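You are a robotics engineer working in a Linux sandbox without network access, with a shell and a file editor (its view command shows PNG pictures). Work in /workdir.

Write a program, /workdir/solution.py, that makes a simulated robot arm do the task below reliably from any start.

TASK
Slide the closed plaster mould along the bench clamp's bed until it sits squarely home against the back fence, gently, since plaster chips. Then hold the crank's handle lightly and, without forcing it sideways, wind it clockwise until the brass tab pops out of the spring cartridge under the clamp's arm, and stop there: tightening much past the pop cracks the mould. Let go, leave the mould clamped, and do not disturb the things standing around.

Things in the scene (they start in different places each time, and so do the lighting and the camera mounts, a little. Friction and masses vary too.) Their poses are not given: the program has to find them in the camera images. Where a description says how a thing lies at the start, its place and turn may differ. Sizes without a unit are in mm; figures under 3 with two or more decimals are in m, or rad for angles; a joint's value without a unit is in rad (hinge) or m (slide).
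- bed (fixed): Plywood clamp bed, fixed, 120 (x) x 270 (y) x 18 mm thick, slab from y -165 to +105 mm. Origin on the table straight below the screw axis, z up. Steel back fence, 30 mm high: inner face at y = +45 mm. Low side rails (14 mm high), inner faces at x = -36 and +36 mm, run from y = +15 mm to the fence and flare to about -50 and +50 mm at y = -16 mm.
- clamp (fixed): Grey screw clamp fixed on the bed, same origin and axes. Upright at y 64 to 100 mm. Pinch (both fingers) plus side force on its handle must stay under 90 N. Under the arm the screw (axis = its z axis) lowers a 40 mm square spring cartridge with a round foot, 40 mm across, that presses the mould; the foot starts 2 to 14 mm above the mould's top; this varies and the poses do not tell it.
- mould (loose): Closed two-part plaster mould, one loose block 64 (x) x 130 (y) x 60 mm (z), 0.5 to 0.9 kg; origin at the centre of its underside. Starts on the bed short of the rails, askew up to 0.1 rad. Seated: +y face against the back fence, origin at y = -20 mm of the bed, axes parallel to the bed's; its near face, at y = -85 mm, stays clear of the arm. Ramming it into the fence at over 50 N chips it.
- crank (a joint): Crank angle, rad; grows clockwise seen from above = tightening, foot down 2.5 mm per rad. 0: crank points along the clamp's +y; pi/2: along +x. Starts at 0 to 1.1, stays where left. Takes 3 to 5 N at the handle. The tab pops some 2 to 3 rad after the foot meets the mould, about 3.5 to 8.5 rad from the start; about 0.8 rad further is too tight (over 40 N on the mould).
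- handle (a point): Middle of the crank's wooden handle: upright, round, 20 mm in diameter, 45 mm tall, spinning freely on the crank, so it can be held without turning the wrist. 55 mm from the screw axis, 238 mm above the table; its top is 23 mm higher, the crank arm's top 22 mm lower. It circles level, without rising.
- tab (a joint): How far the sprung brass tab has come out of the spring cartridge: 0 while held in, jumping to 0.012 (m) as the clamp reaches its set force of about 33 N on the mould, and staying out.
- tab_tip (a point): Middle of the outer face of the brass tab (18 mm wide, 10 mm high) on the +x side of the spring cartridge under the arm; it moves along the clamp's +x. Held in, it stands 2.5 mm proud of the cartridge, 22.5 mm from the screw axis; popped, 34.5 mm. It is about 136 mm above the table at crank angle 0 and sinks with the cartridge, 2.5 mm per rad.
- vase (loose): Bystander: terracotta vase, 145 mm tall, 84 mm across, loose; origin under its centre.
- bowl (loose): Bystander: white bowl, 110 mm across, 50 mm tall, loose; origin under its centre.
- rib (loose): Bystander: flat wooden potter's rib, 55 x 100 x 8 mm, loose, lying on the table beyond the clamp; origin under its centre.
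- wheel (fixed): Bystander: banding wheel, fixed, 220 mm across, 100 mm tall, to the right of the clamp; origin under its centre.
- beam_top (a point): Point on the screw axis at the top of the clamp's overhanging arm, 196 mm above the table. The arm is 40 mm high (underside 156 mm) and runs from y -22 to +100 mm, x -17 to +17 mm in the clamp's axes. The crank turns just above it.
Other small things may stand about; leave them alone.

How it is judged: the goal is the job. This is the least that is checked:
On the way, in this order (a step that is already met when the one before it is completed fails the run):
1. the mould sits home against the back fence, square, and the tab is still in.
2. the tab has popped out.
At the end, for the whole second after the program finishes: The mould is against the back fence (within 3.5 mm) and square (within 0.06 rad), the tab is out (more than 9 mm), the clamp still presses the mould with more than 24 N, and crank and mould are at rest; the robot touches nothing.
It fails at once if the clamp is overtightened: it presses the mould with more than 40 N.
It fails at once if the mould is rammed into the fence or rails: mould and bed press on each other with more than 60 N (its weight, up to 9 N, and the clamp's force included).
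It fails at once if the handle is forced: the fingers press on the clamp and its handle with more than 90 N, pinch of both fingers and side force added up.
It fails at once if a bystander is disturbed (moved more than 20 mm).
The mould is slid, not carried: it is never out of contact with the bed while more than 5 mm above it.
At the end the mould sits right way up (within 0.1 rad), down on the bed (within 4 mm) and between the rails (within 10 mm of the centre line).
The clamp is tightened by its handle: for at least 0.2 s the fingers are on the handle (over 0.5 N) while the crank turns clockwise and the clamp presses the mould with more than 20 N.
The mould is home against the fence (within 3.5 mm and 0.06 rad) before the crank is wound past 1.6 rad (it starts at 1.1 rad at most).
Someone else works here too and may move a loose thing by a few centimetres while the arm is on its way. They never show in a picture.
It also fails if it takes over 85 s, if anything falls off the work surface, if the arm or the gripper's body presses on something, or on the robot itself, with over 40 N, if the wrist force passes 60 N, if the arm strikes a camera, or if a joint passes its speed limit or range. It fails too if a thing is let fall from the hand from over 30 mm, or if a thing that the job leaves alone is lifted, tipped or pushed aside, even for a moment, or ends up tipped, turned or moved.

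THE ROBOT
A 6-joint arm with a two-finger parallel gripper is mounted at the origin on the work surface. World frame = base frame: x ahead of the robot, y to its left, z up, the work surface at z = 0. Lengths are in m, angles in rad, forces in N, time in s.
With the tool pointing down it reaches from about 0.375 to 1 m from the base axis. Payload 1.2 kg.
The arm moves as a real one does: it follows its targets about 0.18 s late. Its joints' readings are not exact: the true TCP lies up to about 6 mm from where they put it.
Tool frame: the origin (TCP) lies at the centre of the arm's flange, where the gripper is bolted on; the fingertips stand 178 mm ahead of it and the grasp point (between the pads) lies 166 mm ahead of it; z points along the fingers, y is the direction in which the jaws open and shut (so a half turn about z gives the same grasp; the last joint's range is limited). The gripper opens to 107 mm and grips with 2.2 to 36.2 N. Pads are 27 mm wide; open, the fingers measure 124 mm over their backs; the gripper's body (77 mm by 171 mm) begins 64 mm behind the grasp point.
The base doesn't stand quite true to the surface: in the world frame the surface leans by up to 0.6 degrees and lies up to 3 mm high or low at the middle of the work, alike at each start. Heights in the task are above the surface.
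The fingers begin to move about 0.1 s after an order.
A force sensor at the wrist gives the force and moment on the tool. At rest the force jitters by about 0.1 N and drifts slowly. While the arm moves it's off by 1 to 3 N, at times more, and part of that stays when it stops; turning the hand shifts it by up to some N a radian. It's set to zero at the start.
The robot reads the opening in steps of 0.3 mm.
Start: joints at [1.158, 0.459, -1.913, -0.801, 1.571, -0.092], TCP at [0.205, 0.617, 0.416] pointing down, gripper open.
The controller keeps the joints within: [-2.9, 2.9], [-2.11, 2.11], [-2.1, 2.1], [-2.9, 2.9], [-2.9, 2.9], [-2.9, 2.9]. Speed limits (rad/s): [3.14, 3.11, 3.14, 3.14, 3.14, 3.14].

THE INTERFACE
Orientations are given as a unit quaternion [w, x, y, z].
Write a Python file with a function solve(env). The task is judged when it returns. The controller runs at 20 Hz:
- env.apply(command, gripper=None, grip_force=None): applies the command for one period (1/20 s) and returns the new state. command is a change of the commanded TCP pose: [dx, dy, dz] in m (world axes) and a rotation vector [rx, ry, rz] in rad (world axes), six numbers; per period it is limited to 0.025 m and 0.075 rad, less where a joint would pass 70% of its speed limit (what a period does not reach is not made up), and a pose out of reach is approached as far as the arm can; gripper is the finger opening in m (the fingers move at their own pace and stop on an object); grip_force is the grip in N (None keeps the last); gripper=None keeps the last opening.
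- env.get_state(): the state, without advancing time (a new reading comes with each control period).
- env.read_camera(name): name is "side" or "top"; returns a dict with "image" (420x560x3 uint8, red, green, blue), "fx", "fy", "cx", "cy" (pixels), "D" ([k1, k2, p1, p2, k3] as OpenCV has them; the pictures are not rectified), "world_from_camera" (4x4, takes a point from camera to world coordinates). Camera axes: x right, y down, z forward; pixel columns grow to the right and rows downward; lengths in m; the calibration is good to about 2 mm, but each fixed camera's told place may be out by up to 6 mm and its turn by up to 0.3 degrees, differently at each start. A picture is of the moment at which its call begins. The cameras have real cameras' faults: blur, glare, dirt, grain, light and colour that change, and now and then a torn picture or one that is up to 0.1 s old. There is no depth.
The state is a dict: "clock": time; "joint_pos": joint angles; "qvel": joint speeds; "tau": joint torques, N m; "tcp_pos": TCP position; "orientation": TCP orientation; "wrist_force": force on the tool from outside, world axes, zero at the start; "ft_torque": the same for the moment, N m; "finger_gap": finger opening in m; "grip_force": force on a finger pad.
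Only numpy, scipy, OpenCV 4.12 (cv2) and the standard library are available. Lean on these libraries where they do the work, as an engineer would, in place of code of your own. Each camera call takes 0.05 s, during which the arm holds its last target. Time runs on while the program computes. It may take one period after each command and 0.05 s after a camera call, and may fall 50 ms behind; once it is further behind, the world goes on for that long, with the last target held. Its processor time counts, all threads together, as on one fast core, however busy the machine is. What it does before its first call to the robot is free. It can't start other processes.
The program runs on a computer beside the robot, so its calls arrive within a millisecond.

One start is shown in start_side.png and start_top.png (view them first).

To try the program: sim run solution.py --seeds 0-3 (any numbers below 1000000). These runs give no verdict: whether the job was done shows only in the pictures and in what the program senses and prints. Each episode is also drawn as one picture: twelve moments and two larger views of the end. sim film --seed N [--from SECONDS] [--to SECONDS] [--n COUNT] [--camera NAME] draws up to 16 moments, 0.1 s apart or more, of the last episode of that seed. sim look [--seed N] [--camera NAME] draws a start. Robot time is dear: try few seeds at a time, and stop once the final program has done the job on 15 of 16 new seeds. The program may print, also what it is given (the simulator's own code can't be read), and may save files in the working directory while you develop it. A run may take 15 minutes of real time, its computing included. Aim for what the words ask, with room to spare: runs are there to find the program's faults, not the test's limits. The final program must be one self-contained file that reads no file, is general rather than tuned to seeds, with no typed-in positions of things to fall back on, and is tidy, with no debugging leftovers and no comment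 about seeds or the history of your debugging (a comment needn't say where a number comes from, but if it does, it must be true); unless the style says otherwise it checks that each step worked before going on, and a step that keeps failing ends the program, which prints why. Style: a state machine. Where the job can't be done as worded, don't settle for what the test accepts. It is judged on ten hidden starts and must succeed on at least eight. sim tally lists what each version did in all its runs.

View /workdir/start_side.png

View /workdir/start_top.png

```bash
cd /workdir; ls -la; sim --help; sim run --help; sim look --help; sim film --help; python3 -c "import cv2,scipy,numpy;print(cv2.__version__,scipy.__version__,numpy.__version__)"; nproc
```

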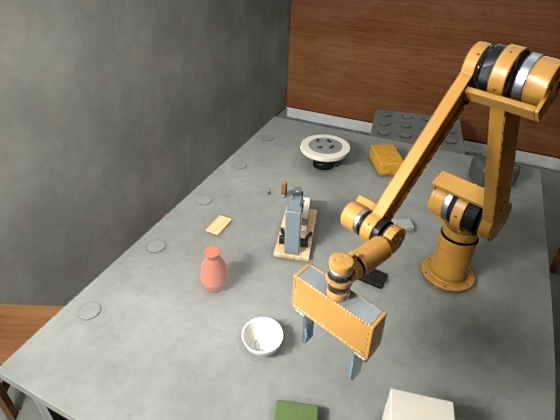

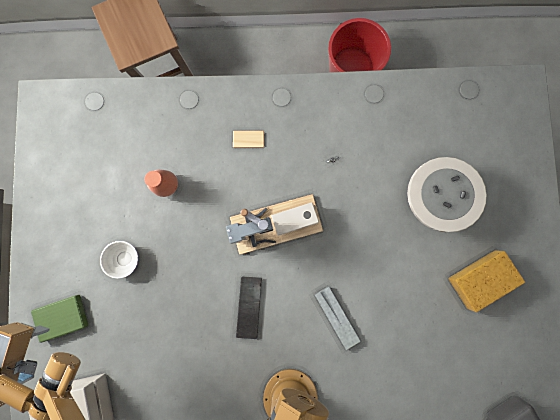

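```text
total 612
drwxr-xr-x  3 agent agent   4096 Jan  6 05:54 .
drwxr-xr-x 23 root  root    4096 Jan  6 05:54 ..
drwxr-xr-x  2 agent agent   4096 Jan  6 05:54 pics
-rw-r--r--  1 agent agent 293962 Jan  1  1970 start_side.png
-rw-r--r--  1 agent agent 318424 Jan  1  1970 start_top.png
usage: sim [-h] {run,look,film,tally} ...

positional arguments:
  {run,look,film,tally}

options:
  -h, --help            show this help message and exit
usage: sim run [-h] [--seeds SEEDS] [--film] program

positional arguments:
  program

options:
  -h, --help     show this help message and exit
  --seeds SEEDS
  --film
usage: sim look [-h] [--seed SEED] [--camera CAMERA]

options:
  -h, --help       show this help message and exit
  --seed SEED
  --camera CAMERA
usage: sim film [-h] [--seed SEED] [--from START] [--to STOP] [--n N]
                [--camera CAMERA]

options:
  -h, --help       show this help message and exit
  --seed SEED
  --from START
  --to STOP
  --n N
  --camera CAMERA
4.12.0 1.16.1 2.3.5
4
```

```bash
cd /workdir; mkdir -p data; cat > grab.py <<'E'
import numpy as np, pickle, os, time
def solve(env):
    out={'state':env.get_state(),'top':[], 'side':[]}
    for i in range(6):
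        for n in ('top','side'):
            out[n].append(env.read_camera(n))
    k=len([f for f in os.listdir('data') if f.startswith('g')])
    import hashlib
    h=hashlib.md5(out['top'][0]['world_from_camera'].__repr__().encode()).hexdigest()[:5]
    pickle.dump(out,open(f'data/g_{h}.pkl','wb'))
    print(h)
    for n in ('top','side'):
        print({k:v for k,v in out[n][0].items() if k!='image'})
    print(out['state'])
E
sim run grab.py --seeds 0-1; ls -la data pics; sim look --seed 2; sim tally
```

```text
seed 0: ran (1.9 s)
  peaks (forces smoothed over 0.04 s; joint_speed as a share of its limit): {'wrist_N': 0.02, 'joint_speed': 0.0}
  printed:
    8becd
    {'fx': 417.375, 'fy': 417.375, 'cx': 286.0625, 'cy': 187.1, 'D': array([ 0.16, -0.22,  0.  ,  0.  ,  0.  ]), 'world_from_camera': array([[-0.00735719, -0.99301731,  0.11773907,  0.47288064],
           [-0.99996667,  0.00688905, -0.0043826 , -0.00975831],
           [ 0.00354089, -0.11776739, -0.9930349 ,  1.31729582],
           [ 0.        ,  0.        ,  0.        ,  1.        ]])}
    {'fx': 426.3875, 'fy': 426.3875, 'cx': 272.7625, 'cy': 183.51250000000002, 'D': array([ 0.16, -0.22,  0.  ,  0.  ,  0.  ]), 'world_from_camera': array([[-0.91329272, -0.2304051 ,  0.33587184,  0.09704243],
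           [-0.40717088,  0.49539919, -0.76732752,  1.16015374],
           [ 0.01040553, -0.83755187, -0.54625872,  0.98586871],
           [ 0.        ,  0.        ,  0.        ,  1.        ]])}
    {'clock': 0.0, 'joint_pos': array([ 1.15759338,  0.45851838, -1.91328192, -0.80003874,  1.57079628,
           -0.09240376]), 'qvel': array([ 4.03025793e-04, -2.93239057e-04, -5.52846659e-04, -1.34634969e-03,
           -6.35563893e-04, -2.28961129e-06]), 'tau': array([ 1.62296698e-01, -2.31056169e+01,  8.25942918e+00, -1.97121881e+00,
            2.99970733e-03,  6.84790925e-03]), 'tcp_pos': array([0.20492127, 0.61670577, 0.41584503]), 'orientation': array([ 2.45078340e-04,  8.10963862e-01,  5.85096045e-01, -4.15761150e-04]), 'wrist_force': array([0., 0., 0.]), 'ft_torque': array([-4.27878660e-05, -6.02038944e-04,  3.64179618e-04]), 'grip_force': 0.0, 'finger_gap': 0.106836}
seed 1: ran (1.9 s)
  peaks (forces smoothed over 0.04 s; joint_speed as a share of its limit): {'wrist_N': 0.02, 'joint_speed': 0.0}
  printed:
    05a31
    {'fx': 417.375, 'fy': 417.375, 'cx': 286.0625, 'cy': 187.1, 'D': array([ 0.16, -0.22,  0.  ,  0.  ,  0.  ]), 'world_from_camera': array([[-2.03857694e-02, -9.91847186e-01,  1.25791813e-01,
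             4.54340150e-01],
           [-9.99792042e-01,  2.02919455e-02, -2.02732532e-03,
             5.32552793e-04],
           [-5.41763709e-04, -1.25806982e-01, -9.92054590e-01,
             1.33886575e+00],
           [ 0.00000000e+00,  0.00000000e+00,  0.00000000e+00,
             1.00000000e+00]])}
    {'fx': 426.3875, 'fy': 426.3875, 'cx': 272.7625, 'cy': 183.51250000000002, 'D': array([ 0.16, -0.22,  0.  ,  0.  ,  0.  ]), 'world_from_camera': array([[-0.92320611, -0.19268227,  0.33251169,  0.09614664],
           [-0.38356164,  0.51577619, -0.76606487,  1.17484799],
           [-0.02389449, -0.8347745 , -0.55007326,  1.00133177],
           [ 0.        ,  0.        ,  0.        ,  1.        ]])}
    {'clock': 0.0, 'joint_pos': array([ 1.15759517,  0.45852002, -1.9132844 , -0.80004051,  1.57079679,
           -0.09239904]), 'qvel': array([-4.13867116e-05,  2.00407636e-05, -4.58061133e-04, -1.10562839e-03,
            6.01097385e-04,  5.58456911e-04]), 'tau': array([ 1.65956865e-01, -2.31277499e+01,  8.26778296e+00, -1.96871222e+00,
            2.16511063e-02,  1.58143186e-02]), 'tcp_pos': array([0.20491997, 0.61670572, 0.41584321]), 'orientation': array([ 2.45458206e-04,  8.10964719e-01,  5.85094856e-01, -4.16898385e-04]), 'wrist_force': array([0., 0., 0.]), 'ft_torque': array([0.00697797, 0.00465171, 0.00262938]), 'grip_force': 0.0, 'finger_gap': 0.106836}
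2 run
data:
total 16560
drwxr-xr-x 2 agent agent    4096 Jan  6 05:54 .
drwxr-xr-x 4 agent agent    4096 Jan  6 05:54 ..
-rw-r--r-- 1 agent agent 8472007 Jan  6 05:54 g_05a31.pkl
-rw-r--r-- 1 agent agent 8472007 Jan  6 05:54 g_8becd.pkl

pics:
total 8
drwxr-xr-x 2 agent agent 4096 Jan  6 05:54 .
drwxr-xr-x 4 agent agent 4096 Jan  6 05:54 ..
picture: /workdir/pics/look_1.png
version 1, grab.py: 2 runs, on seeds 0-1; peak wrist force 0 N, highest fall 0 mm, largest shift of a thing to be left alone 0 mm
The program as it stands hasn't run.
```

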